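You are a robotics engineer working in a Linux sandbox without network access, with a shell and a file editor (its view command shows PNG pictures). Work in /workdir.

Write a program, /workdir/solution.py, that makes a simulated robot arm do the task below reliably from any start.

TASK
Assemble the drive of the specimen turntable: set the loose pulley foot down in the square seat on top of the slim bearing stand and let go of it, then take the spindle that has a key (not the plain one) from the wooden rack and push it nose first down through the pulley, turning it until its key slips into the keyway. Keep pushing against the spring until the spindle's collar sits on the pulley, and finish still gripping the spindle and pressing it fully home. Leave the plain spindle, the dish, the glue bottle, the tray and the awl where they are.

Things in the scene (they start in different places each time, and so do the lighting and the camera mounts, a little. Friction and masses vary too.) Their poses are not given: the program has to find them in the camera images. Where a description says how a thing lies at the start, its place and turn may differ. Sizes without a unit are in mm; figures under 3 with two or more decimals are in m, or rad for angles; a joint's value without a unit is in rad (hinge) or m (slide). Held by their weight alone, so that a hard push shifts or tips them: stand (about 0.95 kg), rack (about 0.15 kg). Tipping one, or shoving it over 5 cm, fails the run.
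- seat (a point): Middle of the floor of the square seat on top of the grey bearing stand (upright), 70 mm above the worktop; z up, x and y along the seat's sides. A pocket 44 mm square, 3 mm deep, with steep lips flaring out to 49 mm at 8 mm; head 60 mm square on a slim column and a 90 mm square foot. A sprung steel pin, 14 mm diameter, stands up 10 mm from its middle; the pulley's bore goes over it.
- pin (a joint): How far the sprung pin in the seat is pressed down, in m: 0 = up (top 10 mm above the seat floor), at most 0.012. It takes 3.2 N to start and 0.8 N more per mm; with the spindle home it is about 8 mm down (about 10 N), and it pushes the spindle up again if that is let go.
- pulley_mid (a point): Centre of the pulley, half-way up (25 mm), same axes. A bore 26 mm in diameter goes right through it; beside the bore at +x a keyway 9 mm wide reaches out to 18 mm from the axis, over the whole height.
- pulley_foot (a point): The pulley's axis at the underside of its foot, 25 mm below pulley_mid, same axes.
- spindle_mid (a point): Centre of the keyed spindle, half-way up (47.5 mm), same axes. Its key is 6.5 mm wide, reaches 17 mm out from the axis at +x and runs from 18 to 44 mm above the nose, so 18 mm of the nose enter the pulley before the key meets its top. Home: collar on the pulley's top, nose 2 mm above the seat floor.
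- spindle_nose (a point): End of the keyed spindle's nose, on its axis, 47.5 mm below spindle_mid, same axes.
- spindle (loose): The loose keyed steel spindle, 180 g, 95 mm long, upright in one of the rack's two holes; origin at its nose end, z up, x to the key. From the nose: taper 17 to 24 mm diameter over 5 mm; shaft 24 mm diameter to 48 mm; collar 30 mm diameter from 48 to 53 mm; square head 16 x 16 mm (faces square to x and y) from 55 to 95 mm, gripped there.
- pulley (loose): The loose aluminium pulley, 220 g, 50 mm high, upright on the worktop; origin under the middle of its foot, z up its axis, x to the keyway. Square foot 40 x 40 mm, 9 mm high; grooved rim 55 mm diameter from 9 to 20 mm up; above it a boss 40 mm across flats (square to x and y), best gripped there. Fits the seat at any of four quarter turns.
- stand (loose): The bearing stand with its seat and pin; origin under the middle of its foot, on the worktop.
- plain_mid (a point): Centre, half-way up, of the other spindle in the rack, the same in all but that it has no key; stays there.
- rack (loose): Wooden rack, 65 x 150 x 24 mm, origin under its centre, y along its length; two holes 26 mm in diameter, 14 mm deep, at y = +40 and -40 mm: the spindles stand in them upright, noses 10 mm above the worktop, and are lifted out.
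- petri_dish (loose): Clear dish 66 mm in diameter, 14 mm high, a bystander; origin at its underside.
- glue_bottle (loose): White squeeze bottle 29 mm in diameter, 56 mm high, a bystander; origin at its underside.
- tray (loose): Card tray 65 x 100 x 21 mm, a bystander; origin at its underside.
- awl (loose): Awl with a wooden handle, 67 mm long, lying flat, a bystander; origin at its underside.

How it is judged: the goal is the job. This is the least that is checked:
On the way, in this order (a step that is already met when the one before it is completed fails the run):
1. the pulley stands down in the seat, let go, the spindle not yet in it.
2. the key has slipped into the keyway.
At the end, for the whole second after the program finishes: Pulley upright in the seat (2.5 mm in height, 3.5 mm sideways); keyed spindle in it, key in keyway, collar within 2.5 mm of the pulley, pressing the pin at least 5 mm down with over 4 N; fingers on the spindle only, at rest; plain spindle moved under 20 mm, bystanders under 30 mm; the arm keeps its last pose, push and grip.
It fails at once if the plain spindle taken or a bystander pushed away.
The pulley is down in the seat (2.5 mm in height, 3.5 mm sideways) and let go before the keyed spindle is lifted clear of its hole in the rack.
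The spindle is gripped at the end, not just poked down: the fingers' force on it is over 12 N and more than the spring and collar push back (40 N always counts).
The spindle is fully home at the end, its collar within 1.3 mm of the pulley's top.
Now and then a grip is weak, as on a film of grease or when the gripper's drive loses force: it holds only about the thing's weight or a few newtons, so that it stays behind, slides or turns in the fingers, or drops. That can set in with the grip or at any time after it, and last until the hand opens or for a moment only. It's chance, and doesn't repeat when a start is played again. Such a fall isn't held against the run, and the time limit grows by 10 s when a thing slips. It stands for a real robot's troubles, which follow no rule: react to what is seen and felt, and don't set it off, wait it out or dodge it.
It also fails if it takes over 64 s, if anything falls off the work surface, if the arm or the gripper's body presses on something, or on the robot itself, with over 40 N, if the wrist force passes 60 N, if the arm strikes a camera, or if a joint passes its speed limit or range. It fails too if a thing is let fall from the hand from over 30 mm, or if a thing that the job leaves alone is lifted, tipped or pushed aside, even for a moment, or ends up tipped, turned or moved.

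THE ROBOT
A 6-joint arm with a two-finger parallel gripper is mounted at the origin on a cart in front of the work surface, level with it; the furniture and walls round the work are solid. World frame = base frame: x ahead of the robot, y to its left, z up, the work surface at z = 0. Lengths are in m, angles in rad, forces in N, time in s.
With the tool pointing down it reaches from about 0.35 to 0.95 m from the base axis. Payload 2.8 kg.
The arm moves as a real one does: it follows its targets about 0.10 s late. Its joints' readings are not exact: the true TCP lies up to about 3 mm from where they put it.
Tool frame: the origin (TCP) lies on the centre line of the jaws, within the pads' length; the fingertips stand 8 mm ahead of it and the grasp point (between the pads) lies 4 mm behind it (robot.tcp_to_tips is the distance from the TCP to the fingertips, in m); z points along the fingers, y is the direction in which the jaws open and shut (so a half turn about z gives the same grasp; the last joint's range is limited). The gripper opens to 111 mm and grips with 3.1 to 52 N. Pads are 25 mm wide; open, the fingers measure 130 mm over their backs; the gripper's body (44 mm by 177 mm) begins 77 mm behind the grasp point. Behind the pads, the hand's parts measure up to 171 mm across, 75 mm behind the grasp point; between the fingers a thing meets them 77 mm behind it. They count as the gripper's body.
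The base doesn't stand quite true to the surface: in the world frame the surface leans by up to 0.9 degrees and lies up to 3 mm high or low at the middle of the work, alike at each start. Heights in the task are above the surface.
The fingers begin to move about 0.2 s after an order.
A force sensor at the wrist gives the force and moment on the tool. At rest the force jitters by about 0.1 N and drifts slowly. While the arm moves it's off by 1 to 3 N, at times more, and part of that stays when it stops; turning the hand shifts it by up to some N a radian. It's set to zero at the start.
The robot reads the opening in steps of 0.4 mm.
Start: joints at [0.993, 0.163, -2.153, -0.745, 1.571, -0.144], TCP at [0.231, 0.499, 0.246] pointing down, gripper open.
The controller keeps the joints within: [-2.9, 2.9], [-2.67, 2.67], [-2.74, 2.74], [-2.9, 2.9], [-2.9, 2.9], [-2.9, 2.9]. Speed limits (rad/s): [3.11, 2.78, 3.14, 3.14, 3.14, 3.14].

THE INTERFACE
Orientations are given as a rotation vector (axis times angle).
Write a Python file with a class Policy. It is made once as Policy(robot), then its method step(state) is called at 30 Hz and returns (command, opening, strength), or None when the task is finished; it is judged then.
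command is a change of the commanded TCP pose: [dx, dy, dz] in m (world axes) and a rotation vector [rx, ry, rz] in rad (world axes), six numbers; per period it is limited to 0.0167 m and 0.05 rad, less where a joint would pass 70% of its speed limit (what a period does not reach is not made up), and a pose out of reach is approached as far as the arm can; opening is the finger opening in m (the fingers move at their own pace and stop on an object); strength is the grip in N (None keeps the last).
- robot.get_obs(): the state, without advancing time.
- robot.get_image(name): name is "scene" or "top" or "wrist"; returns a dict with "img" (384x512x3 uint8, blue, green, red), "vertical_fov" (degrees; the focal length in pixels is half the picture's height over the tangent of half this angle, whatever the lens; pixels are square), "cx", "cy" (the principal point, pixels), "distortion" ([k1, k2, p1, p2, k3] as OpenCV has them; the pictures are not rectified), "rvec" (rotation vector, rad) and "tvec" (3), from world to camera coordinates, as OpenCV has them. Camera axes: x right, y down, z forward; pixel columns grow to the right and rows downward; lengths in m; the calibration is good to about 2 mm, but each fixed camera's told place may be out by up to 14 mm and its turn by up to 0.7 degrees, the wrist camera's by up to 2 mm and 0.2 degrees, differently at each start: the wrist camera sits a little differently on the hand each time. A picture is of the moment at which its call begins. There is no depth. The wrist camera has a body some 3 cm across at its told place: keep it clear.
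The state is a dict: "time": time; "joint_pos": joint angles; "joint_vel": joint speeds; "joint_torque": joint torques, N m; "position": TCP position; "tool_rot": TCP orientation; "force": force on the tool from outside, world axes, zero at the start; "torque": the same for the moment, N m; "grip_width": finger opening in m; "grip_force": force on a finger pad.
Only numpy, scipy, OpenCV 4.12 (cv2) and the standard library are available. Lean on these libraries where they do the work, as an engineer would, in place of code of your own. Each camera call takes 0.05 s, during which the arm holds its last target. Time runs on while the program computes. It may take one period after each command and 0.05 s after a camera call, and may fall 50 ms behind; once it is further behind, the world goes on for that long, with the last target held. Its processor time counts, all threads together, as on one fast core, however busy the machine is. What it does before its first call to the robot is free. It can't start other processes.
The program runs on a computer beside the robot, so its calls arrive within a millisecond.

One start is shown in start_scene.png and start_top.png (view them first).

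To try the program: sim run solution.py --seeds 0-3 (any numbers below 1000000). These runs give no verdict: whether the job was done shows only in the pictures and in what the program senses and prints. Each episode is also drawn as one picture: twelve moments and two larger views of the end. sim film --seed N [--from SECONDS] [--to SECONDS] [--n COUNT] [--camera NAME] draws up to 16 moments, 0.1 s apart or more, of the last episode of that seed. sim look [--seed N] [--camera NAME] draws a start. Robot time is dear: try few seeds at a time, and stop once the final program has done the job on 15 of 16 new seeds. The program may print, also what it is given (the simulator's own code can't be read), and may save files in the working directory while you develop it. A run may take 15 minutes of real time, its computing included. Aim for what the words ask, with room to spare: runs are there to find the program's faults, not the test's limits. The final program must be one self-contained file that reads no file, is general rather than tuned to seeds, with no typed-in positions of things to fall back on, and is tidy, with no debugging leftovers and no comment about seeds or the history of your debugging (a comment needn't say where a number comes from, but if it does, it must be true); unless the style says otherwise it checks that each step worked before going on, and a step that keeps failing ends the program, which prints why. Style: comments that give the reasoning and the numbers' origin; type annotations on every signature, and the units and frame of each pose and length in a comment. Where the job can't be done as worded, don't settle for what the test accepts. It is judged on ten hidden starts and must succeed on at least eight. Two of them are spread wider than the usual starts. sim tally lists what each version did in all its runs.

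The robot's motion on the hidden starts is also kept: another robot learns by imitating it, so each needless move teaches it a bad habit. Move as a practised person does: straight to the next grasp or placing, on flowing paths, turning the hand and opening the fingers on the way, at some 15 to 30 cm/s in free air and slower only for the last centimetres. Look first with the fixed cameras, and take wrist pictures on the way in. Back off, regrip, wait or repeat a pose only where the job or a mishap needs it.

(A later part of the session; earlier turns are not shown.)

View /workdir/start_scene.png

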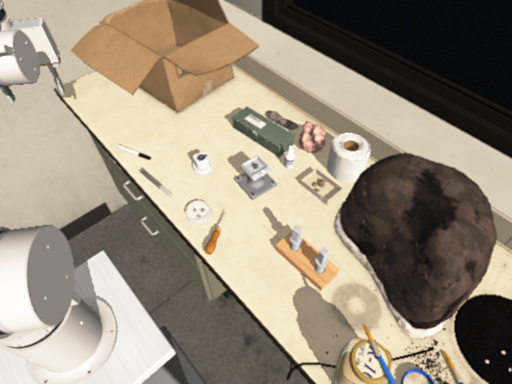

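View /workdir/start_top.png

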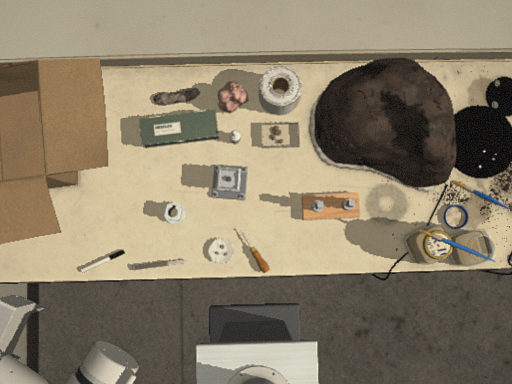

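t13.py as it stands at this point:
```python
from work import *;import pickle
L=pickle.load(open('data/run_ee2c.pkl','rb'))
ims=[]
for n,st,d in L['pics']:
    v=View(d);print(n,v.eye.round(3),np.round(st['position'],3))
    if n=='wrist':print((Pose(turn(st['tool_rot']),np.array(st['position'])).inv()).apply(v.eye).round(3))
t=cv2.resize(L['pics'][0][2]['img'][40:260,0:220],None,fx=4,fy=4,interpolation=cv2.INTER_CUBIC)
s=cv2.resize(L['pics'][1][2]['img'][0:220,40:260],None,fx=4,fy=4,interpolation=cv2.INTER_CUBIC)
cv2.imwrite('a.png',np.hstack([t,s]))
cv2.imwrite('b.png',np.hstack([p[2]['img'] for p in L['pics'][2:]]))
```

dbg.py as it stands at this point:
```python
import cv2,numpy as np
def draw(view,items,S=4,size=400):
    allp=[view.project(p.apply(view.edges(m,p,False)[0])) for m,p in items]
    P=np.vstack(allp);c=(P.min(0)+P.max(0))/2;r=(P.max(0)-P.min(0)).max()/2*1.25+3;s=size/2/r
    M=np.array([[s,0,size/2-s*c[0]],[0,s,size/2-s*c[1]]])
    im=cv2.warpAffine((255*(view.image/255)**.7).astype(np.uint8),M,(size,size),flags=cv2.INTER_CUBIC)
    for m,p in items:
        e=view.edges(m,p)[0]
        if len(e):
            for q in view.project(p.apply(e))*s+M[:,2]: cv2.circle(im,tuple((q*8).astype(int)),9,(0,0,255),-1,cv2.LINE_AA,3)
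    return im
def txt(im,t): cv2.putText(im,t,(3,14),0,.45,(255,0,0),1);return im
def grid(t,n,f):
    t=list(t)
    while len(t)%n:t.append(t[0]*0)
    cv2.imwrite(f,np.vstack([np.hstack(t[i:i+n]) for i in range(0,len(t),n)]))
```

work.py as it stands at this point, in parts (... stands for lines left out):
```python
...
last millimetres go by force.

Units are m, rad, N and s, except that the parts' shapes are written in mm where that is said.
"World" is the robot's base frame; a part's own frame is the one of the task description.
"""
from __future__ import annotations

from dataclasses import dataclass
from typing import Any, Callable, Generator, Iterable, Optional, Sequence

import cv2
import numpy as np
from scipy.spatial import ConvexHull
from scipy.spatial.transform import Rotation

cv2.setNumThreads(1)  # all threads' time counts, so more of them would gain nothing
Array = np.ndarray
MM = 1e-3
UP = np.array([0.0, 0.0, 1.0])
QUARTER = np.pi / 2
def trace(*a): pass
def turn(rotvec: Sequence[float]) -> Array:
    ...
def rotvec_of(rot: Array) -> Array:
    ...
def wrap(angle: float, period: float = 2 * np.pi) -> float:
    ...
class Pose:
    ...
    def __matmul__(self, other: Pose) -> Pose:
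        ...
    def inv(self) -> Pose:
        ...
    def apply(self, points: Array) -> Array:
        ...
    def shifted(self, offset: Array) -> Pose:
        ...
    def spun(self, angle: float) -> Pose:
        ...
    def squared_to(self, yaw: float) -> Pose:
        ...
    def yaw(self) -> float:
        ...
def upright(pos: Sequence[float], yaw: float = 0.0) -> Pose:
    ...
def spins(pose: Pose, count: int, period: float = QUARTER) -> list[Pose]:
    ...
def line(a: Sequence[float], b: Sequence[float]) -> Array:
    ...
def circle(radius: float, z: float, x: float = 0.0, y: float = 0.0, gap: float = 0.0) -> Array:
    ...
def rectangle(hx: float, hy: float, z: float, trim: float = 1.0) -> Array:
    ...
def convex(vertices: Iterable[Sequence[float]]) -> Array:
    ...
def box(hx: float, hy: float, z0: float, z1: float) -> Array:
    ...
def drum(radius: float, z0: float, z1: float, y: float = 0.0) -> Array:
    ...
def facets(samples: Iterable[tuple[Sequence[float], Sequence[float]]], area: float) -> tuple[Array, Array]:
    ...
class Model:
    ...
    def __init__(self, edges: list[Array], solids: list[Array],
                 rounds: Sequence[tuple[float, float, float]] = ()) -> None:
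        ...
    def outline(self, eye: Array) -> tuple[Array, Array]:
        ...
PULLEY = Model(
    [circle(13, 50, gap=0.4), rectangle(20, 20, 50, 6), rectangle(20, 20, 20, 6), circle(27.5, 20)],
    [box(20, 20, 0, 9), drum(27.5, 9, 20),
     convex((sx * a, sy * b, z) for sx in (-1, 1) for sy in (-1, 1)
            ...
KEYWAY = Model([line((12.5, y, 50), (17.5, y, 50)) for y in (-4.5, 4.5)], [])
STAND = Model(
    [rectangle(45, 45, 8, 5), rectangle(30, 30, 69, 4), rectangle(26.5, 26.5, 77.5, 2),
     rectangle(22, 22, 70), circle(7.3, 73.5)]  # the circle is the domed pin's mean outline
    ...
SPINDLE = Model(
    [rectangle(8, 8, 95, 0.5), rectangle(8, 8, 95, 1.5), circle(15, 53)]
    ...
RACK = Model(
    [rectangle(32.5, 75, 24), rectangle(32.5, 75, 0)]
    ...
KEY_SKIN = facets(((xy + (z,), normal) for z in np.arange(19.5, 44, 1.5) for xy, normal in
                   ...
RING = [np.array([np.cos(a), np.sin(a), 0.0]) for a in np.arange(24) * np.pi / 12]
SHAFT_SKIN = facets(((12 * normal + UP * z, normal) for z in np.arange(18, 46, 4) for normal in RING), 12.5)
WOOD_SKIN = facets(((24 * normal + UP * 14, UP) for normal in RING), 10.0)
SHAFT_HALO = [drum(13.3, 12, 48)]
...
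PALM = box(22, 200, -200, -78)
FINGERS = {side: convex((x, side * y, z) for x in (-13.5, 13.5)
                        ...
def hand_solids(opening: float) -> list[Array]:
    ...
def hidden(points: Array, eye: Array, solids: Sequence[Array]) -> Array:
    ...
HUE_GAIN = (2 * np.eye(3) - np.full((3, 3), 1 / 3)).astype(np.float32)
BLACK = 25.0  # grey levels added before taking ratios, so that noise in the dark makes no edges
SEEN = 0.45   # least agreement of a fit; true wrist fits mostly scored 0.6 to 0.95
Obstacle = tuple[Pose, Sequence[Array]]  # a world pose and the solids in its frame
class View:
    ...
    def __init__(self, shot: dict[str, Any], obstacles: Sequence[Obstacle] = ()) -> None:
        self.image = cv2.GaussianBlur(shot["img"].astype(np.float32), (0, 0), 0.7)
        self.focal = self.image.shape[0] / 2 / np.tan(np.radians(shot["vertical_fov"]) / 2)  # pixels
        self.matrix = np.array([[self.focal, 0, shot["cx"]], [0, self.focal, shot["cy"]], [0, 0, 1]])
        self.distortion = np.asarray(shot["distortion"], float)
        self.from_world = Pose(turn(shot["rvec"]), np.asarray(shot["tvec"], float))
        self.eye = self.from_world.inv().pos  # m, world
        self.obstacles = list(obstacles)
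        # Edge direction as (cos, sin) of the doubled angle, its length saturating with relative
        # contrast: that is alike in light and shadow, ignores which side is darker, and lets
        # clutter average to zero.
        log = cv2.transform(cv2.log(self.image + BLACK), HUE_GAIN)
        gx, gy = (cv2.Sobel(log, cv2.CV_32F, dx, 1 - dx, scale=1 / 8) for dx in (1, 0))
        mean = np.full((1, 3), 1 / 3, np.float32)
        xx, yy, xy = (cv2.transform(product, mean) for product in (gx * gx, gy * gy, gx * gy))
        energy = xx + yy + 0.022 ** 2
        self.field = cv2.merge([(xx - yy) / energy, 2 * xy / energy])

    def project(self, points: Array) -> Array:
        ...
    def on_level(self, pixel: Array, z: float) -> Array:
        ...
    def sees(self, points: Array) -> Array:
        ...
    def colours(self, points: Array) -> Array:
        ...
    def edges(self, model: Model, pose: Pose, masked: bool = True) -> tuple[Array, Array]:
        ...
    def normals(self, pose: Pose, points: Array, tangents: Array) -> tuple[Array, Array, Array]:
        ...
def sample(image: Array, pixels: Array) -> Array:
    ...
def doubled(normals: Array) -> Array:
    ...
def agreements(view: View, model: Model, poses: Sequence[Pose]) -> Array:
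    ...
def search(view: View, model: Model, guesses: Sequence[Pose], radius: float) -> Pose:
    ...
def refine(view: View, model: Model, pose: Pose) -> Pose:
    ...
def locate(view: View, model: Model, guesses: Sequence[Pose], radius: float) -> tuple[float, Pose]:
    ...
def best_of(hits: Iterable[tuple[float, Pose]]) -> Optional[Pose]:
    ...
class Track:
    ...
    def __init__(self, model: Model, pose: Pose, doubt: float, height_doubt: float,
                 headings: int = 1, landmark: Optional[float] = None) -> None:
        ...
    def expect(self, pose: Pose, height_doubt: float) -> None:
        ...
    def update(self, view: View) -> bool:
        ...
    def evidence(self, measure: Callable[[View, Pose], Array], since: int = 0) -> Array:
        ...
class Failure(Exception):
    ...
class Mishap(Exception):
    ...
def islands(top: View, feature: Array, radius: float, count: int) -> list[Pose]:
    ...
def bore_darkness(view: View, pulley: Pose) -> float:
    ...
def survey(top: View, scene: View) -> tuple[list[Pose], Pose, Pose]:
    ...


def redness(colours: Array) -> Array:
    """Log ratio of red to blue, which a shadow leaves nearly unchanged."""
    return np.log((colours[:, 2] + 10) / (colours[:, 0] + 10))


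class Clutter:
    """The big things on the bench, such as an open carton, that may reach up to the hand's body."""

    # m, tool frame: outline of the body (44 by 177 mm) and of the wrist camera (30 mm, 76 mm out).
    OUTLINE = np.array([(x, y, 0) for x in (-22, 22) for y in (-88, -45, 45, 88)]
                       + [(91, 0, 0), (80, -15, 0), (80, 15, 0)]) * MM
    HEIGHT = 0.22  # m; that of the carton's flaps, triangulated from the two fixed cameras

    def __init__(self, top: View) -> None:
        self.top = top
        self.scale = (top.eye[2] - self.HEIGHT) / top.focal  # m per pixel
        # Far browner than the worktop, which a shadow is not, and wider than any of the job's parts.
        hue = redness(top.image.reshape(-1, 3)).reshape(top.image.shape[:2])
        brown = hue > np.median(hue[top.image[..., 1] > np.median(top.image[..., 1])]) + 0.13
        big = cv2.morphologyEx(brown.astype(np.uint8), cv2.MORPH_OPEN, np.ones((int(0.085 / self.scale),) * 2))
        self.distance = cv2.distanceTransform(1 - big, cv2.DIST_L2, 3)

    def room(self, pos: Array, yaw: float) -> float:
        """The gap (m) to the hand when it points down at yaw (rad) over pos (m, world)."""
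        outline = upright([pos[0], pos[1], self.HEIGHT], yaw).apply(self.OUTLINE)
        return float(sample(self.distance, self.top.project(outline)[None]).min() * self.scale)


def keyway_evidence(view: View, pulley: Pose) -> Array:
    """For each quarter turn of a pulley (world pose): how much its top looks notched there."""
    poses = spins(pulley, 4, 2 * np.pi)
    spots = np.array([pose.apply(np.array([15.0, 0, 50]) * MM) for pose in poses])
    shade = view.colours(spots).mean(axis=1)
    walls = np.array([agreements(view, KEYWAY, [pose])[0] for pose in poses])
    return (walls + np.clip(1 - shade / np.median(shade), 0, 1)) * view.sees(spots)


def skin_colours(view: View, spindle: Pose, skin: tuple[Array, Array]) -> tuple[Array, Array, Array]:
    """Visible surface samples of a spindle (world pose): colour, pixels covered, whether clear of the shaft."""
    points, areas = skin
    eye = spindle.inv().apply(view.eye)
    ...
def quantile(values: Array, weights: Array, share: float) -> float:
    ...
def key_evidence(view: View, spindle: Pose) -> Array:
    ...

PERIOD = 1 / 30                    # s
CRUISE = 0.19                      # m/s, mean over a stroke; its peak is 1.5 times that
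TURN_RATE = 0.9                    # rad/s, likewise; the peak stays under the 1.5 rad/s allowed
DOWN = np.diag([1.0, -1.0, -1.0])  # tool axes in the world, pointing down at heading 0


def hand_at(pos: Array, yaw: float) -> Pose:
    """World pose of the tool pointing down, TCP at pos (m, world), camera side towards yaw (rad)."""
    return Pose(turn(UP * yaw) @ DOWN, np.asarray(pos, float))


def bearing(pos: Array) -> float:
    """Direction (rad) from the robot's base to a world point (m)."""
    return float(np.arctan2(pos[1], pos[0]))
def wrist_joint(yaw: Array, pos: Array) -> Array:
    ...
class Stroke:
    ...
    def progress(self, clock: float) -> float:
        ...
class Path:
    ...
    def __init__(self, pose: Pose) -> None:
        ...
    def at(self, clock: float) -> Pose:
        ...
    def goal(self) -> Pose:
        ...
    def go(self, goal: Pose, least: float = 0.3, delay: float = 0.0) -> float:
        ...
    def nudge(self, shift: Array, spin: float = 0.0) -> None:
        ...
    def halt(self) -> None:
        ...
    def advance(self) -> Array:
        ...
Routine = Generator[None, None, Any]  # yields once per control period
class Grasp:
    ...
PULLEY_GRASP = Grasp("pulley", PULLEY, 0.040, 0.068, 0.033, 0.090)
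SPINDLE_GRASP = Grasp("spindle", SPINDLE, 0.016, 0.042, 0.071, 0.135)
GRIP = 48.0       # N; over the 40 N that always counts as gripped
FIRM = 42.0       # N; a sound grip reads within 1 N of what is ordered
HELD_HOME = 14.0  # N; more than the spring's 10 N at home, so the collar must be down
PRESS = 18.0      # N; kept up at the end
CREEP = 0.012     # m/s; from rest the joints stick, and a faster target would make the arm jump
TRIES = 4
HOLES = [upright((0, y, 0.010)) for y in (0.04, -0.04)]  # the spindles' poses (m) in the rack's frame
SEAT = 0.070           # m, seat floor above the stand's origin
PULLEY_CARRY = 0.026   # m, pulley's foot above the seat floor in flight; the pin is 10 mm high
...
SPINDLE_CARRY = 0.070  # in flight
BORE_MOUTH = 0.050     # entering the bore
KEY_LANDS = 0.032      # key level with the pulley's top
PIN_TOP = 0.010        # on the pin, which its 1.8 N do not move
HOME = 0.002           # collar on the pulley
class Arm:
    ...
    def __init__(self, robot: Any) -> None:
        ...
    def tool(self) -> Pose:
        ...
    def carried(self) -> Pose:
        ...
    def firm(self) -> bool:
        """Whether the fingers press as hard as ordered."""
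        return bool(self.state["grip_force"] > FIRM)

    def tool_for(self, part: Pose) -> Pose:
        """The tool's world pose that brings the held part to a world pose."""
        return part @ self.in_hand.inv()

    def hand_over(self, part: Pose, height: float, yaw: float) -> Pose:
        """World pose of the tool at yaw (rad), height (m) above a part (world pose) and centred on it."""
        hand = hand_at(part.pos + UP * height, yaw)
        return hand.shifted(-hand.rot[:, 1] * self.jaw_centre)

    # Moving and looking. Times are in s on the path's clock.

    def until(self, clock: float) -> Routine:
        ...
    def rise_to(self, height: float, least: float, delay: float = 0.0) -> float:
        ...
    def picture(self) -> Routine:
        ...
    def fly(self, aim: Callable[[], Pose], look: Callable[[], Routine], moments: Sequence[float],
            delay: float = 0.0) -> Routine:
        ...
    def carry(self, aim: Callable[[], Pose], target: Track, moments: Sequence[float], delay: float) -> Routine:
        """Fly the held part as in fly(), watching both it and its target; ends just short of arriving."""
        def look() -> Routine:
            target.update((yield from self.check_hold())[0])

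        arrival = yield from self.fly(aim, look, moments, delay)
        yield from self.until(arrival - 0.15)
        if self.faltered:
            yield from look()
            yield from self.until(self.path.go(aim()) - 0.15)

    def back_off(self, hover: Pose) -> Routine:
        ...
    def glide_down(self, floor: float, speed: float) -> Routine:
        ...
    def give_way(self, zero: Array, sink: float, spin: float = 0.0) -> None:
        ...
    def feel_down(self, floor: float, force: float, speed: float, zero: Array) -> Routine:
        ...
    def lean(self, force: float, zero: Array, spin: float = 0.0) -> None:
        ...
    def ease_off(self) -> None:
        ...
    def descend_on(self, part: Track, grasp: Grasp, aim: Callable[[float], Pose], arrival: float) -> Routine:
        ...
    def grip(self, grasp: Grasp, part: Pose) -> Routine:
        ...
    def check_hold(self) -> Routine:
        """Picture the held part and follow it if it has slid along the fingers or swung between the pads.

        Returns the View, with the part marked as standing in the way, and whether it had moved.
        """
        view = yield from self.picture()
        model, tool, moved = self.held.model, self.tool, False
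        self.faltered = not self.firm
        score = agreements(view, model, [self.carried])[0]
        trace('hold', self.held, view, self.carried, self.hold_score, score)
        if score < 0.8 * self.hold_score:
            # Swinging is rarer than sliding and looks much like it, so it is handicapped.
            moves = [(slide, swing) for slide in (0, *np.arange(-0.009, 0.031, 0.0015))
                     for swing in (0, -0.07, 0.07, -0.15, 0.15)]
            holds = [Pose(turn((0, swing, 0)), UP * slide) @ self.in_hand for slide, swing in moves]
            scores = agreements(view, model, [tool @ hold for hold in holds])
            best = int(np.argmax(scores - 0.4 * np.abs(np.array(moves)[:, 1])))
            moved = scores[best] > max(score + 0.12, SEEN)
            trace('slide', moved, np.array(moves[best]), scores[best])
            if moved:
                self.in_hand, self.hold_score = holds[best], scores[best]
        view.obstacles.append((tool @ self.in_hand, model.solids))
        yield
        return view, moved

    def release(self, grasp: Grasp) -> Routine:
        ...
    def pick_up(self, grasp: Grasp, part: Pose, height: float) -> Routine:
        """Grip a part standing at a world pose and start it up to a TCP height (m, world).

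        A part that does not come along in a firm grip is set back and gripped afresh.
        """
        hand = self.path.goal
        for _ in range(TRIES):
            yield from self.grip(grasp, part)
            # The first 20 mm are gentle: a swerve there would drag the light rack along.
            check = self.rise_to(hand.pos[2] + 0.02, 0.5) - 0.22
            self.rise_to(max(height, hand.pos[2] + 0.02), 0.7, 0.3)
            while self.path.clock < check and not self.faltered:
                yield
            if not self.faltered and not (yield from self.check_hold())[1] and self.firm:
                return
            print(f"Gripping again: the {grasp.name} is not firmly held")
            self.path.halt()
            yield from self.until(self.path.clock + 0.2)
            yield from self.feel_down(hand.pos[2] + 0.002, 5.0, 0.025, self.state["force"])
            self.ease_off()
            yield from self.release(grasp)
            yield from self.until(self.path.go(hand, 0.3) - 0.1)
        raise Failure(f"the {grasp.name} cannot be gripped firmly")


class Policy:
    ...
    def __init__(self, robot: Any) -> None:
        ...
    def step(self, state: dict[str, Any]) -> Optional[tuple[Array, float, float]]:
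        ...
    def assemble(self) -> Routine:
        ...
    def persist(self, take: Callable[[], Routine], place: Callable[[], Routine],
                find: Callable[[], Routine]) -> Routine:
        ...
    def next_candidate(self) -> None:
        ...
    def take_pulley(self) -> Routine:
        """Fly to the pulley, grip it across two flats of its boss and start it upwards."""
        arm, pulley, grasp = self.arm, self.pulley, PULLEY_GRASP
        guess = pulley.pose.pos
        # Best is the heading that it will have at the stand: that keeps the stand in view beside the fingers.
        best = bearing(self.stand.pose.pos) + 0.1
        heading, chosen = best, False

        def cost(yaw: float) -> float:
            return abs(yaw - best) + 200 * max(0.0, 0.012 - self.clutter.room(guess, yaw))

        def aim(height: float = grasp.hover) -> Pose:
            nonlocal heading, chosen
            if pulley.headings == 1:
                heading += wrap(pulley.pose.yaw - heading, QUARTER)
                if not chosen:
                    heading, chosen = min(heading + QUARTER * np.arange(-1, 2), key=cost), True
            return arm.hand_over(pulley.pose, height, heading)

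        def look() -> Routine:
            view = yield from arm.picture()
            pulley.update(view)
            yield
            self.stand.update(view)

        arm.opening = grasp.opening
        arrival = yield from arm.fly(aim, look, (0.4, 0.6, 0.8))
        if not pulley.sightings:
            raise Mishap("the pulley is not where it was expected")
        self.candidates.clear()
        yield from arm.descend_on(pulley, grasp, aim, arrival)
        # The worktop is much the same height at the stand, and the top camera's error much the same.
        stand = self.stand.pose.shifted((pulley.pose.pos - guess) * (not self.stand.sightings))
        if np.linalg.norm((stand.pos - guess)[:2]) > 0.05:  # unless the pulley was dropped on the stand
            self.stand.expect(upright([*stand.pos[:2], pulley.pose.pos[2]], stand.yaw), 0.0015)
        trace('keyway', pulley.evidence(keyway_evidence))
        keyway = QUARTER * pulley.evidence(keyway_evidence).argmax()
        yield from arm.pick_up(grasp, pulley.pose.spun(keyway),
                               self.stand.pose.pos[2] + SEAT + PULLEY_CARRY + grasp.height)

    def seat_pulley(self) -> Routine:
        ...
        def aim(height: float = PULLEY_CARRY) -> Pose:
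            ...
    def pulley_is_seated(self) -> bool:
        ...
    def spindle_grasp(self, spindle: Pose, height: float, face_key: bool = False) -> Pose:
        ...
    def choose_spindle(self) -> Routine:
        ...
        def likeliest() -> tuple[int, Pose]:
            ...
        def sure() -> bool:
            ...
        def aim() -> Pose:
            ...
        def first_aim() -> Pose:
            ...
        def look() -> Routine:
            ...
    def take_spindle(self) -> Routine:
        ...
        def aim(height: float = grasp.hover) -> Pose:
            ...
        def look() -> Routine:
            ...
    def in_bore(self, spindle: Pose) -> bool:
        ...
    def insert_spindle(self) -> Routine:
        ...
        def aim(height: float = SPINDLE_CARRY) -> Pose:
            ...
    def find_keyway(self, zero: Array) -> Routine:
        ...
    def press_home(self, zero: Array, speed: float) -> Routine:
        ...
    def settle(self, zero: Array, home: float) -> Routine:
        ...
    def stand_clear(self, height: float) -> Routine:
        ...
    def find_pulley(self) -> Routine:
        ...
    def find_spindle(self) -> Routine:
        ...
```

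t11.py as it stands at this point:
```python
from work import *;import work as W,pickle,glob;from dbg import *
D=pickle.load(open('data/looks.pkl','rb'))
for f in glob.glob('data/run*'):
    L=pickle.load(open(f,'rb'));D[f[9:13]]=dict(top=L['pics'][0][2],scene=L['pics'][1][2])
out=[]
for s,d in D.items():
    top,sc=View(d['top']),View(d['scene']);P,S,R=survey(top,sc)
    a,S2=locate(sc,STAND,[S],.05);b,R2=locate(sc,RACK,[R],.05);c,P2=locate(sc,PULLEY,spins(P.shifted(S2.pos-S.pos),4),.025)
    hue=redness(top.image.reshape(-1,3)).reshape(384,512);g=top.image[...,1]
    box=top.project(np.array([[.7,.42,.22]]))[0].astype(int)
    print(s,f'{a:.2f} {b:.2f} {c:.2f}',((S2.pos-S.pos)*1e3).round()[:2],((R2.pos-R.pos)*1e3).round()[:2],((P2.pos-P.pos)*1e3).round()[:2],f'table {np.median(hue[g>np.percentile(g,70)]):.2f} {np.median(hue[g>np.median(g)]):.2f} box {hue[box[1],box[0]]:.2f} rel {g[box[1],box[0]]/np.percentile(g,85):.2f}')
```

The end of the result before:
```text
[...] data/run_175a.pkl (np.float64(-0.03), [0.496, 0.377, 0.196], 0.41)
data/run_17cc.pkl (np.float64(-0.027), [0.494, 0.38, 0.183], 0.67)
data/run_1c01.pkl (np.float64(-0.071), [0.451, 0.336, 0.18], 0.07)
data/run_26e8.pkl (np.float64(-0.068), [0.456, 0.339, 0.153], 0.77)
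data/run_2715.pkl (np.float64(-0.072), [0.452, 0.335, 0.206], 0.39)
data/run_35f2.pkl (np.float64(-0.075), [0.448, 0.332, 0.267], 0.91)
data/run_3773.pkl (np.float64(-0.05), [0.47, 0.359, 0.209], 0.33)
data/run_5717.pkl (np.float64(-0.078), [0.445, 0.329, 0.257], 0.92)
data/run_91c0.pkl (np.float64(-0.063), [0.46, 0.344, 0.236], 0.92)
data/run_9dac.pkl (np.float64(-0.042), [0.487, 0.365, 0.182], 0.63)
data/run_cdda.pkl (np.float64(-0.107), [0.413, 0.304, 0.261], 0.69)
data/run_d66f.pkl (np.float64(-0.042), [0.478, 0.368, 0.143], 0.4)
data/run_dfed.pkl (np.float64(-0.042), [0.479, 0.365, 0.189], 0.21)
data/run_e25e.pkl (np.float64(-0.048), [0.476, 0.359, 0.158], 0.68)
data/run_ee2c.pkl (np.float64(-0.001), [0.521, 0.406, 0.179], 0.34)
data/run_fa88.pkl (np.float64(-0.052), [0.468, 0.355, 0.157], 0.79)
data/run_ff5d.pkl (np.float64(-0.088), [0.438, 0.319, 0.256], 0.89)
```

```bash
cd /workdir && cat > hull.py <<'E'
from work import *;import pickle,glob,sys
from scipy.spatial import cKDTree
P=np.array([(.452,.456,.151),(.601,.322,.225),(.865,.348,.2),(.58,.465,.225),(.582,.466,0),(.85,.49,0),(.85,.49,.225),(.43,.78,.15),(.55,.8,0),(.55,.8,.225),(.9,.5,.34),(.88,.8,.34)])
H=ConvexHull(P);w=np.array([(a,b,60-a-b) for a in range(61) for b in range(61-a)])/60
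T=cKDTree(np.vstack([w@P[s] for s in H.simplices]))
def sd(p): return T.query(p)[0]*np.where((p@H.equations[:,:3].T+H.equations[:,3]).max(1)<0,-1,1)
body=np.array([(x,y,z) for x in(-22,22) for y in range(-88,89,11) for z in(-81,-100,-120,-140,-160)])*MM
wrist=np.array([(35*np.cos(a),35*np.sin(a),z) for a in np.arange(12)*np.pi/6 for z in range(-300,-150,20)])*MM
for f in ([f'data/run_{a}.pkl' for a in sys.argv[1:]] or sorted(glob.glob('data/run_*'))):
    L=pickle.load(open(f,'rb'));r=[];low=None
    for st,*_ in L['steps'][:220:2]:
        t=Pose(turn(st['tool_rot']),np.array(st['position']))
        r.append((sd(t.apply(body)).min(),sd(t.apply(np.array([[.076,0,-.154]]))).min()-.015,sd(t.apply(wrist)).min()))
        if low is None or t.pos[2]<low.pos[2]: low=t
    print(f,'body,cam,wrist',(np.min(r,0)*1e3).round(),low.pos.round(3),'yaw',round(low.yaw,2),'lean',round(np.arccos(-low.rot[2,2]),2))
E
python hull.py
```

```text
data/run_175a.pkl body,cam,wrist [19. 26. 56.] [0.564 0.238 0.03 ] yaw 0.29 lean 0.0
data/run_17cc.pkl body,cam,wrist [23. -6. 31.] [0.557 0.272 0.03 ] yaw 0.62 lean 0.0
data/run_1c01.pkl body,cam,wrist [ 81.  99. 132.] [0.454 0.227 0.031] yaw -0.11 lean 0.0
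data/run_26e8.pkl body,cam,wrist [80. 19. 76.] [0.46  0.298 0.031] yaw 0.77 lean 0.0
data/run_2715.pkl body,cam,wrist [ 75.  81. 127.] [0.536 0.162 0.03 ] yaw -0.32 lean 0.0
data/run_35f2.pkl body,cam,wrist [ 77.  61. 112.] [0.553 0.171 0.029] yaw 0.27 lean 0.0
data/run_3773.pkl body,cam,wrist [33. 63. 94.] [0.571 0.192 0.027] yaw -0.57 lean 0.0
data/run_5717.pkl body,cam,wrist [ 89.  61. 104.] [0.499 0.222 0.032] yaw 1.42 lean 0.0
data/run_91c0.pkl body,cam,wrist [55. 14. 68.] [0.472 0.299 0.031] yaw 1.11 lean 0.0
data/run_9dac.pkl body,cam,wrist [31.  3. 37.] [0.562 0.26  0.03 ] yaw 0.64 lean 0.0
data/run_cdda.pkl body,cam,wrist [140.  99. 155.] [0.467 0.183 0.032] yaw 0.74 lean 0.0
data/run_d66f.pkl body,cam,wrist [21. -3. 47.] [0.464 0.335 0.031] yaw 0.39 lean 0.0
data/run_dfed.pkl body,cam,wrist [46. 37. 81.] [0.466 0.284 0.03 ] yaw 0.24 lean 0.0
data/run_e25e.pkl body,cam,wrist [56.  3. 57.] [0.505 0.281 0.028] yaw 0.68 lean 0.0
data/run_ee2c.pkl body,cam,wrist [-6. 10. 48.] [0.523 0.331 0.097] yaw 0.34 lean 0.01
data/run_fa88.pkl body,cam,wrist [63.  1. 57.] [0.482 0.304 0.03 ] yaw 0.79 lean 0.0
data/run_ff5d.pkl body,cam,wrist [115.  74. 123.] [0.483 0.21  0.03 ] yaw 1.27 lean 0.0
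```

```bash
cd /workdir && cat > t13.py <<'E'
from work import *;import pickle
L=pickle.load(open('data/run_ee2c.pkl','rb'))
t=cv2.resize(L['pics'][0][2]['img'][70:290,292:512],None,fx=4,fy=4,interpolation=cv2.INTER_CUBIC)
s=cv2.resize(L['pics'][1][2]['img'][144:384,272:512],None,fx=4,fy=4,interpolation=cv2.INTER_CUBIC)[80:]
cv2.imwrite('a.png',(255*(np.hstack([t,s])/255)**.7).astype(np.uint8))
E
python t13.py
```

View /workdir/a.png

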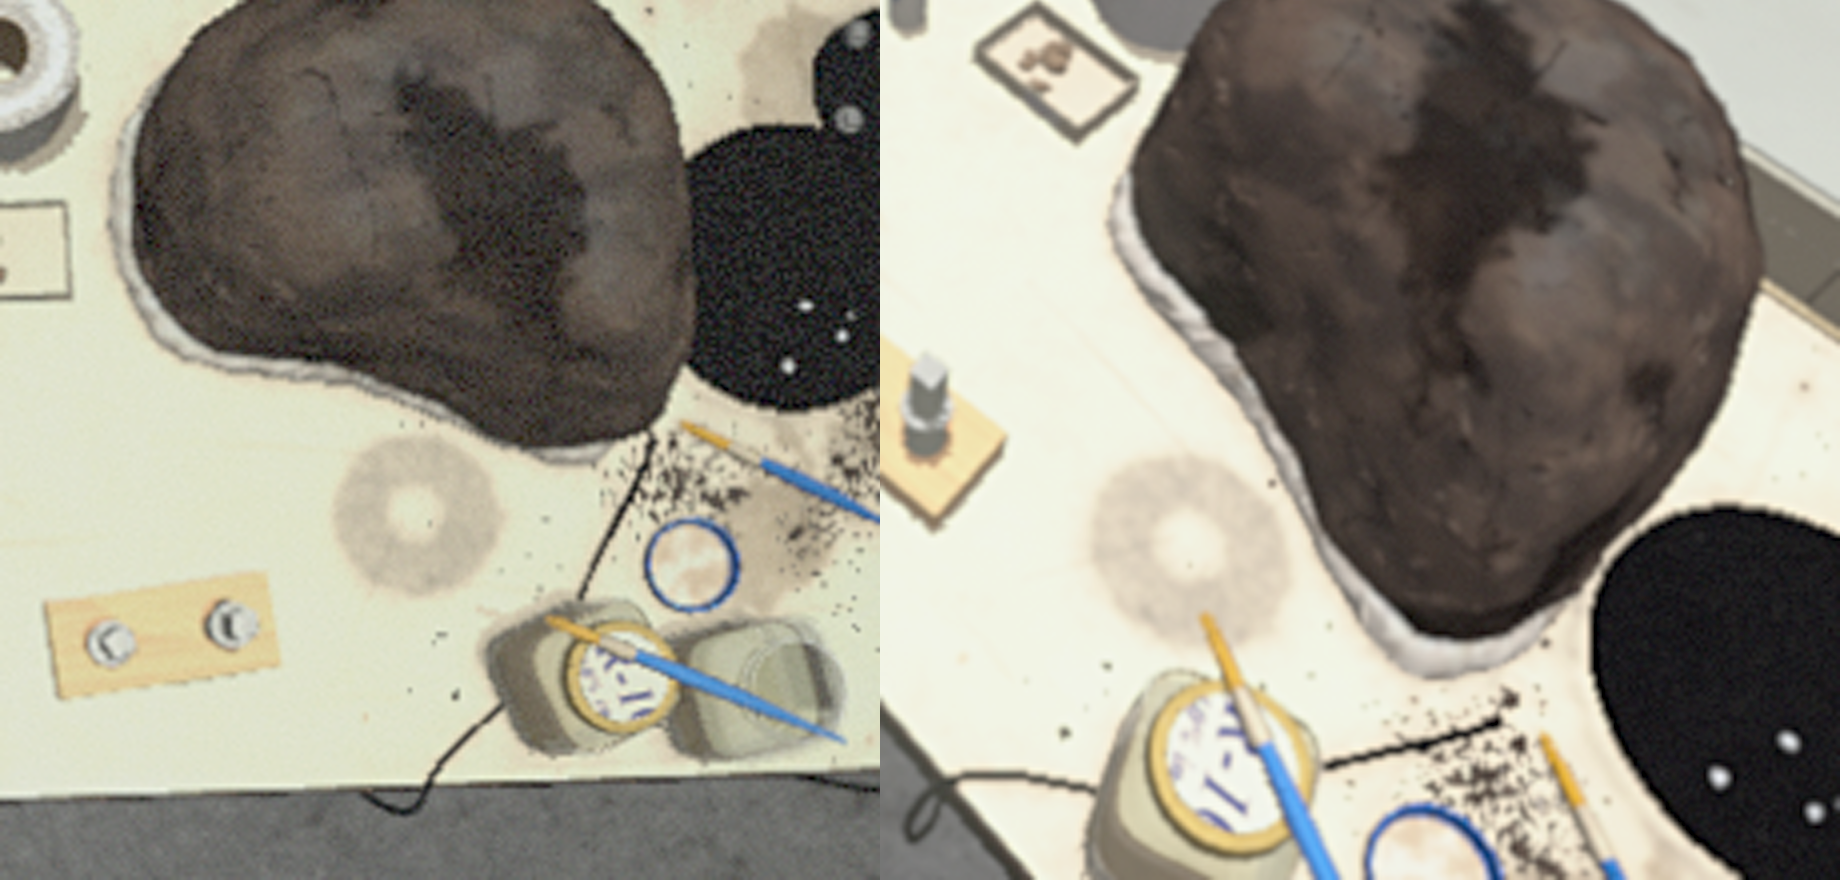

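```bash
cd /workdir && python - <<'E'
exec(open('t14.py').read().split("T=lambda")[0])
T=lambda x,y:(0,(x/4+292-.4,y/4+70-.4));S=lambda x,y:(1,((x-880)/4+272-.4,y/4+164-.4))
print('brush tip',tri([T(547,620),S(1205,612)]))
print('lid centre',tri([T(620,678),S(1230,765)]))
print('rock patch',tri([T(582,185),S(1600,150)]),tri([T(530,360),S(1440,390)]))
print('spindle top',tri([T(240,622),S(928,370)]))
print('ring',tri([T(415,513),S(1190,548)]))
for p in [(140,280),(200,360),(330,375),(480,450),(560,460)]: print(V[0].on_level(np.array(T(*p)[1]),0.01).round(3))
E
```

```text
brush tip (array([ 0.445, -0.396,  0.094]), [np.float64(0.005), np.float64(0.005)])
lid centre (array([ 0.406, -0.448,  0.073]), [np.float64(0.005), np.float64(0.005)])
rock patch (array([ 0.693, -0.391,  0.241]), [np.float64(0.01), np.float64(0.01)]) (array([ 0.613, -0.399,  0.108]), [np.float64(0.013), np.float64(0.013)])
spindle top (array([ 0.448, -0.204,  0.062]), [np.float64(0.0), np.float64(0.0)])
ring (array([ 0.524, -0.353, -0.051]), [np.float64(0.003), np.float64(0.003)])
[ 0.683 -0.157  0.01 ]
[ 0.627 -0.195  0.01 ]
[ 0.613 -0.283  0.01 ]
[ 0.558 -0.382  0.01 ]
[ 0.549 -0.436  0.01 ]
```

```bash
cd /workdir && cp work.py work_v2.py && python - <<'E'
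s=open('work.py').read()
a=s.index("class Clutter:"); b=s.index("def keyway_evidence")
s=s[:a]+'''class Clutter:
    """The big things on the bench, such as an open carton, that may reach up to the hand's body."""

    # m, tool frame: the body (44 by 177 mm), the wrist above it, the camera (30 mm across, 76 mm out).
    HAND = np.array([(x, y, z) for x in (-22, 22) for y in (-88, -45, 45, 88) for z in (-81, -150)]
                    + [(35, 0, -170), (91, 0, -154), (80, -15, -154), (80, 15, -154)]) * MM
    HEIGHT = 0.22  # m; that of the carton's flaps, triangulated from the two fixed cameras
    LOWEST = 0.14  # m; the flaps overhang, and their lowest corner was found 0.15 above the worktop

    def __init__(self, top: View) -> None:
        self.top = top
        self.scale = (top.eye[2] - self.HEIGHT) / top.focal  # m per pixel
        # Far browner than the worktop, which a shadow is not, and wider than any of the job's parts.
        hue = redness(top.image.reshape(-1, 3)).reshape(top.image.shape[:2])
        brown = hue > np.median(hue[top.image[..., 1] > np.median(top.image[..., 1])]) + 0.13
        big = cv2.morphologyEx(brown.astype(np.uint8), cv2.MORPH_OPEN, np.ones((int(0.085 / self.scale),) * 2))
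        big = cv2.dilate(big, np.ones((15, 15))) & brown  # gives back the corners that the opening cut off
        # Convex outlines, for the hand does not get through the notch between two flaps either.
        self.outlines = [cv2.convexHull(contour)
                         for contour in cv2.findContours(big, cv2.RETR_EXTERNAL, cv2.CHAIN_APPROX_SIMPLE)[0]]

    def room(self, hand: Pose) -> float:
        """The gap (m; negative for an overlap) seen from above between them and the hand (tool pose, world)."""
        points = hand.apply(self.HAND)
        points = points[points[:, 2] > self.LOWEST] * [1, 1, 0] + UP * self.HEIGHT
        return self.scale * min((-cv2.pointPolygonTest(outline, pixel, True) for outline in self.outlines
                                 for pixel in self.top.project(points).tolist()), default=np.inf)


'''+s[b:]
s=s.replace('''def hand_at(pos: Array, yaw: float) -> Pose:
    """World pose of the tool pointing down, TCP at pos (m, world), camera side towards yaw (rad)."""
    return Pose(turn(UP * yaw) @ DOWN, np.asarray(pos, float))''','''def hand_at(pos: Array, yaw: float, tilt: float = 0.0) -> Pose:
    """World pose of the tool pointing down, TCP at pos (m, world), camera side towards yaw (rad).

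    tilt (rad) leans it back from that side, about the jaws' axis, so that the pads stay upright.
    """
    return Pose(turn(UP * yaw) @ turn((0, -tilt, 0)) @ DOWN, np.asarray(pos, float))''')
s=s.replace('''    def hand_over(self, part: Pose, height: float, yaw: float) -> Pose:
        """World pose of the tool at yaw (rad), height (m) above a part (world pose) and centred on it."""
        hand = hand_at(part.pos + UP * height, yaw)''','''    def hand_over(self, part: Pose, height: float, yaw: float, tilt: float = 0.0) -> Pose:
        """World pose of the tool at yaw and tilt (rad), height (m) above a part (world pose), centred on it."""
        hand = hand_at(part.pos + UP * height, yaw, tilt)''')
s=s.replace('''            self.rise_to(max(height, hand.pos[2] + 0.02), 0.7, 0.3)
''','''            # The rest goes along the fingers, the way that the hand came in.
            rest = max(height - hand.pos[2] - 0.02, 0.0)
            self.path.go(self.path.goal.shifted(hand.rot[:, 2] / hand.rot[2, 2] * rest), 0.7, 0.3)
''')
s=s.replace('''            holds = [Pose(turn((0, swing, 0)), UP * slide) @ self.in_hand for slide, swing in moves]''','''            holds = [Pose(turn((0, swing, 0)), -tool.rot[2] * slide) @ self.in_hand for slide, swing in moves]''')
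s=s.replace("follow it if it has slid along the fingers or swung","follow it if it has slid up or down or swung")
a=s.index("        heading, chosen = best, False"); b=s.index("        def look() -> Routine:\n            view = yield from arm.picture()\n            pulley.update(view)")
s=s[:a]+'''
        def hand(part: Pose, height: float, yaw: float, tilt: float) -> Pose:
            # Tilting dips a corner of each fingertip, 12 mm from the pad's middle, towards the rim.
            gripping = arm.hand_over(part, grasp.height + 0.012 * tilt, yaw, tilt)
            return gripping.shifted(gripping.rot[:, 2] * (grasp.height - height))

        def cost(option: tuple[float, float]) -> float:
            # Judged at the top camera's own place for the pulley, so that its error cancels.
            room = min(self.clutter.room(hand(upright(guess), height, *option))
                       for height in (grasp.height, grasp.hover))
            return abs(option[0] - best) + 2 * option[1] + 200 * max(0.0, CLEARANCE - room)

        (heading, tilt), chosen = min(product([best], TILTS), key=cost), False

        def aim(height: float = grasp.hover) -> Pose:
            nonlocal heading, tilt, chosen
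            if pulley.headings == 1:
                heading += wrap(pulley.pose.yaw - heading, QUARTER)
                if not chosen:
                    options = product(heading + QUARTER * np.arange(-1, 2), TILTS)
                    (heading, tilt), chosen = min(options, key=cost), True
                    trace('choice', heading, tilt, cost((heading, tilt)))
            return hand(pulley.pose, height, heading, tilt)

'''+s[b:]
s=s.replace("TRIES = 4\n","CLEARANCE = 0.02  # m, sought between the hand and tall clutter\nTILTS = (0.0, 0.2, 0.35, 0.5)  # rad; the hand leans back by one of these to get it\nTRIES = 4\n")
s=s.replace("from dataclasses import dataclass\n","from dataclasses import dataclass\nfrom itertools import product\n")
s=s.replace("xx, yy, xy = (cv2.transform(product, mean) for product in","xx, yy, xy = (cv2.transform(square, mean) for square in")
open('work.py','w').write(s)
E
cat > t15.py <<'E'
from work import *;import pickle,glob,time,sys;from dbg import *
exec(open('hull.py').read().split("for f in")[0])
out=[]
for f in sorted(glob.glob('data/run_*')):
    L=pickle.load(open(f,'rb'));top=View(L['pics'][0][2]);t=time.process_time();c=Clutter(top);dt=time.process_time()-t
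    x=L['pics'][0][2]['img'].copy();cv2.polylines(x,c.outlines,True,(0,0,255));out.append(txt(x[40:320].copy(),f[9:13]))
for s,d in list(pickle.load(open('data/looks.pkl','rb')).items()):
    c2=Clutter(View(d['top']));x=d['top']['img'].copy();cv2.polylines(x,c2.outlines,True,(0,0,255));out.append(txt(x[40:320].copy(),str(s)))
grid([cv2.resize(o,None,fx=.6,fy=.6,interpolation=cv2.INTER_AREA) for o in out],6,'a.png');print(dt)
E
python t15.py
```

View /workdir/a.png

```text
0.0071458739999998855
```

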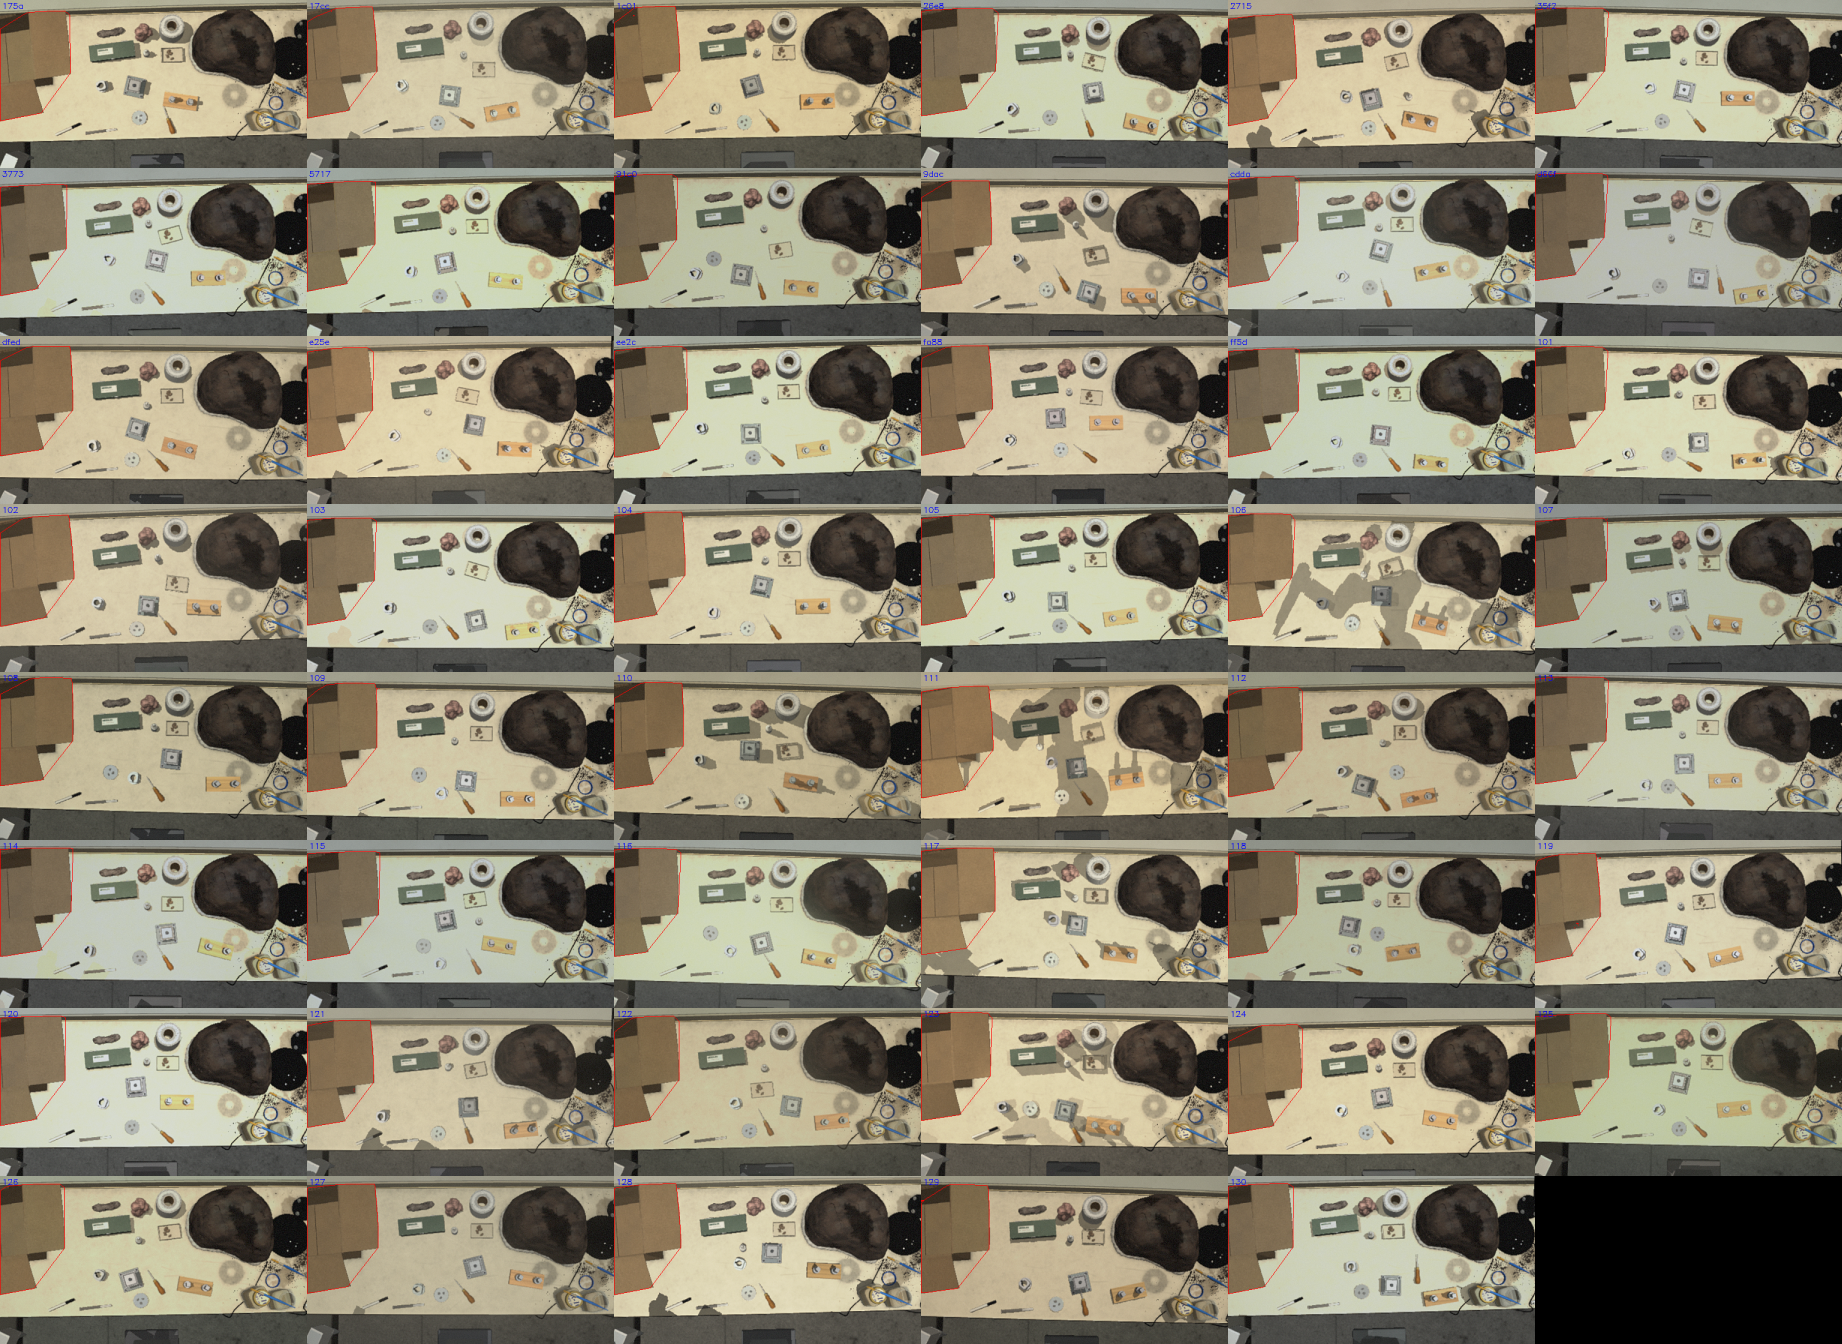

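```bash
cd /workdir && cat > t16.py <<'E'
from work import *;import work as W,pickle
exec(open('hull.py').read().split("for f in")[0])
L=pickle.load(open('data/run_ee2c.pkl','rb'));top=View(L['pics'][0][2]);C=Clutter(top)
off=survey(top,View(L['pics'][1][2]))[0][0].pos-[.5418,.316,0];print(off);st0=L['steps'][0][0]
def run(xy,yaw,standxy):
    class R:
        def get_obs(s): return s.st
    r=R();r.st=dict(st0);p=Policy(r);a=p.arm;true=upright([*xy,0],yaw)
    p.clutter=C;p.candidates=[upright(true.pos+off)];p.next_candidate();p.stand=Track(STAND,upright([*standxy,0]),.01,.01)
    def upd(v): p.pulley.pose=true.squared_to(p.pulley.pose.yaw);p.pulley.headings=1;p.pulley.sightings=[1];return True
    p.pulley.update=upd;p.pulley.evidence=lambda m:np.zeros(4);p.stand.update=lambda v:p.stand.sightings.append(1)
    def pic(): yield
    a.picture=pic
    def grip(g,part):
        for i in range(12): yield
        a.held=g;a.in_hand=a.tool.inv()@part;ch.append(a.tool)
    a.grip=grip
    def hold(): yield;return None,False
    a.check_hold=hold;ch=[];res=[]
    def job():
        yield from p.take_pulley()
        yield from p.seat_pulley()
    for i,_ in enumerate(job()):
        a.path.advance();t=a.path.now;a.state=dict(a.state,position=t.pos,tool_rot=rotvec_of(t.rot),grip_force=48)
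        if i%3==0: res.append((sd(t.apply(body[::3])).min(),sd(t.apply(np.array([[.076,0,-.154]]))).min()-.015,sd(t.apply(wrist[::2])).min()))
        if a.held and np.linalg.norm((a.carried.pos-p.stand.pose.pos)[:2])<.01: break
    return np.min(res,0),np.argmin(np.min(res,1))*3,ch[0]
for xy in [(.46,.335),(.5,.28),(.5,.33),(.542,.316),(.56,.24),(.575,.295),(.58,.32),(.55,.35),(.62,.26),(.62,.3),(.48,.38)]:
    print(xy,end=' ')
    for yaw in np.arange(6)*QUARTER/6:
        m,k,t=run(xy,yaw,(.58,.08));print(f"| y{t.yaw:5.2f} l{np.arccos(min(1,-t.rot[2,2])):.2f} {m.min()*1e3:3.0f}{'bcw'[m.argmin()]}@{k:3d}",end=' ')
    print()
E
python t16.py
```

```text
[ 1.39761095e-02  2.28002141e-02 -6.93889390e-17]
(0.46, 0.335) | y 0.00 l0.35  33b@ 69 | y 0.26 l0.20  34c@ 69 | y 0.52 l0.20  30c@ 69 | y 0.79 l0.35  55c@ 69 | y 1.05 l0.35  56c@ 69 | y 1.31 l0.20  37c@ 75 
(0.5, 0.28) | y 0.00 l0.20  36b@ 96 | y 0.26 l0.00  20c@ 63 | y 0.52 l0.20  42c@ 93 | y 0.79 l0.20  40c@ 90 | y 1.05 l0.20  41c@ 87 | y-0.26 l0.35  31b@ 96 
(0.5, 0.33) | y 1.57 l0.35  34b@105 | y 0.26 l0.35  31b@ 84 | y 0.52 l0.35  30c@ 72 | y 0.79 l0.35  30c@ 72 | y 1.05 l0.35  30c@ 72 | y 1.31 l0.35  32c@ 78 
(0.542, 0.316) | y 1.57 l0.50  34c@ 96 | y 0.26 l0.50  29b@ 93 | y 0.52 l0.50  36c@ 75 | y 0.79 l0.50  36c@ 75 | y 1.05 l0.50  36c@ 84 | y 1.31 l0.50  35c@ 87 
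(0.56, 0.24) | y-0.00 l0.20  31b@ 66 | y 0.26 l0.00  23b@ 66 | y 0.52 l0.00  26c@ 57 | y 0.79 l0.20  38c@105 | y 1.05 l0.20  34c@105 | y 1.31 l0.20  35c@105 
(0.575, 0.295) | y 1.57 l0.50  28c@105 | y 0.26 l0.50  26b@102 | y 0.52 l0.50  29c@ 96 | y 0.79 l0.50  30c@ 96 | y 1.05 l0.50  30c@ 99 | y 1.31 l0.50  29c@ 99 
(0.58, 0.32) | y 1.57 l0.50   6c@105 | y 0.26 l0.50   6b@ 99 | y 0.52 l0.50   7c@ 96 | y 0.79 l0.50   8c@ 96 | y 1.05 l0.50   8c@ 96 | y 1.31 l0.50   7c@ 96 
(0.55, 0.35) | y 1.57 l0.50   4c@ 87 | y 0.26 l0.50  -2b@ 90 | y 0.52 l0.50   6c@ 75 | y 0.79 l0.50   6c@ 75 | y 1.05 l0.50   6c@ 75 | y 1.31 l0.50   5c@ 78 
(0.62, 0.26) | y-1.57 l0.00 -16b@ 63 | y 0.26 l0.50  33b@108 | y 0.52 l0.35  38b@ 57 | y 0.79 l0.35  37c@105 | y 1.05 l0.35  34c@105 | y 1.31 l0.35  31c@105 
(0.62, 0.3) | y 1.57 l0.50  16c@108 | y 1.83 l0.50  16c@117 | y 0.52 l0.50  12c@105 | y 0.79 l0.50  14c@105 | y 1.05 l0.50  15c@105 | y 1.31 l0.50  16c@102 
(0.48, 0.38) | y 0.00 l0.50  -1b@ 87 | y 0.26 l0.50  18b@ 87 | y 0.52 l0.50  36b@ 84 | y 0.79 l0.50  40c@ 66 | y 1.05 l0.50  39c@ 66 | y 1.31 l0.50  38c@ 75
```

```bash
cd /workdir && python - <<'E'
s=open('work.py').read()
old=s[s.index("            # Judged at the top camera's own place"):s.index("            return abs(option[0] - best)")]
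s=s.replace(old,'''            # Judged at the top camera's own place for the pulley, so that its error cancels.
            way = Path(arm.path.now)
            end = way.go(hand(upright(guess), grasp.hover, *option))
            poses = way.at(0.6 * end), way.goal, hand(upright(guess), grasp.height, *option)
            room = min(self.clutter.room(pose) for pose in poses)
''')
s=s.replace("CLEARANCE = 0.02  # m","CLEARANCE = 0.015  # m").replace("TILTS = (0.0, 0.2, 0.35, 0.5)","TILTS = (0.0, 0.2, 0.35, 0.5, 0.65)")
open('work.py','w').write(s)
E
python t16.py
```

```text
[ 1.39761095e-02  2.28002141e-02 -6.93889390e-17]
(0.46, 0.335) | y 0.00 l0.35  33b@ 69 | y 0.26 l0.20  34c@ 69 | y 0.52 l0.20  30c@ 69 | y 0.79 l0.20  29c@ 69 | y 1.05 l0.20  31c@ 69 | y 1.31 l0.20  37c@ 75 
(0.5, 0.28) | y 0.00 l0.20  36b@ 96 | y 0.26 l0.00  20c@ 63 | y 0.52 l0.20  42c@ 93 | y 0.79 l0.20  40c@ 90 | y 1.05 l0.20  41c@ 87 | y-0.26 l0.20  24b@ 63 
(0.5, 0.33) | y 0.00 l0.50  22b@ 84 | y 0.26 l0.35  31b@ 84 | y 0.52 l0.35  30c@ 72 | y 0.79 l0.35  30c@ 72 | y 1.05 l0.35  30c@ 72 | y 1.31 l0.35  32c@ 78 
(0.542, 0.316) | y 0.00 l0.65  17b@ 93 | y 0.26 l0.50  29b@ 93 | y 0.52 l0.50  36c@ 75 | y 0.79 l0.50  36c@ 75 | y 1.05 l0.50  36c@ 84 | y 1.31 l0.50  35c@ 87 
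(0.56, 0.24) | y-0.00 l0.20  31b@ 66 | y 0.26 l0.00  23b@ 66 | y 0.52 l0.20  46c@105 | y 0.79 l0.20  38c@105 | y 1.05 l0.20  34c@105 | y-0.26 l0.35  27b@ 66 
(0.575, 0.295) | y 1.57 l0.50  28c@105 | y 0.26 l0.50  26b@102 | y 0.52 l0.50  29c@ 96 | y 0.79 l0.50  30c@ 96 | y 1.05 l0.50  30c@ 99 | y 1.31 l0.50  29c@ 99 
(0.58, 0.32) | y 1.57 l0.65  26c@105 | y 0.26 l0.65  19b@ 99 | y 0.52 l0.65  32c@ 93 | y 0.79 l0.65  33c@ 93 | y 1.05 l0.65  33c@ 96 | y 1.31 l0.65  30c@ 96 
(0.55, 0.35) | y 1.57 l0.65  23c@ 96 | y 0.26 l0.65  12b@ 90 | y 0.52 l0.65  30c@ 75 | y 0.79 l0.65  31c@ 75 | y 1.05 l0.65  30c@ 75 | y 1.31 l0.65  27c@ 78 
(0.62, 0.26) | y 1.57 l0.35  30c@111 | y 0.26 l0.50  33b@108 | y 0.52 l0.35  38b@ 57 | y 0.79 l0.35  37c@105 | y 1.05 l0.35  34c@105 | y 1.31 l0.35  31c@105 
(0.62, 0.3) | y 1.57 l0.50  16c@108 | y 1.83 l0.50  16c@114 | y 0.52 l0.65  25c@102 | y 0.79 l0.50  13c@102 | y 1.05 l0.50  15c@102 | y 1.31 l0.50  16c@102 
(0.48, 0.38) | y 0.00 l0.65  10b@ 87 | y 0.26 l0.50  18b@ 87 | y 0.52 l0.50  36b@ 84 | y 0.79 l0.50  40c@ 66 | y 1.05 l0.50  39c@ 66 | y 1.31 l0.50  38c@ 75
```

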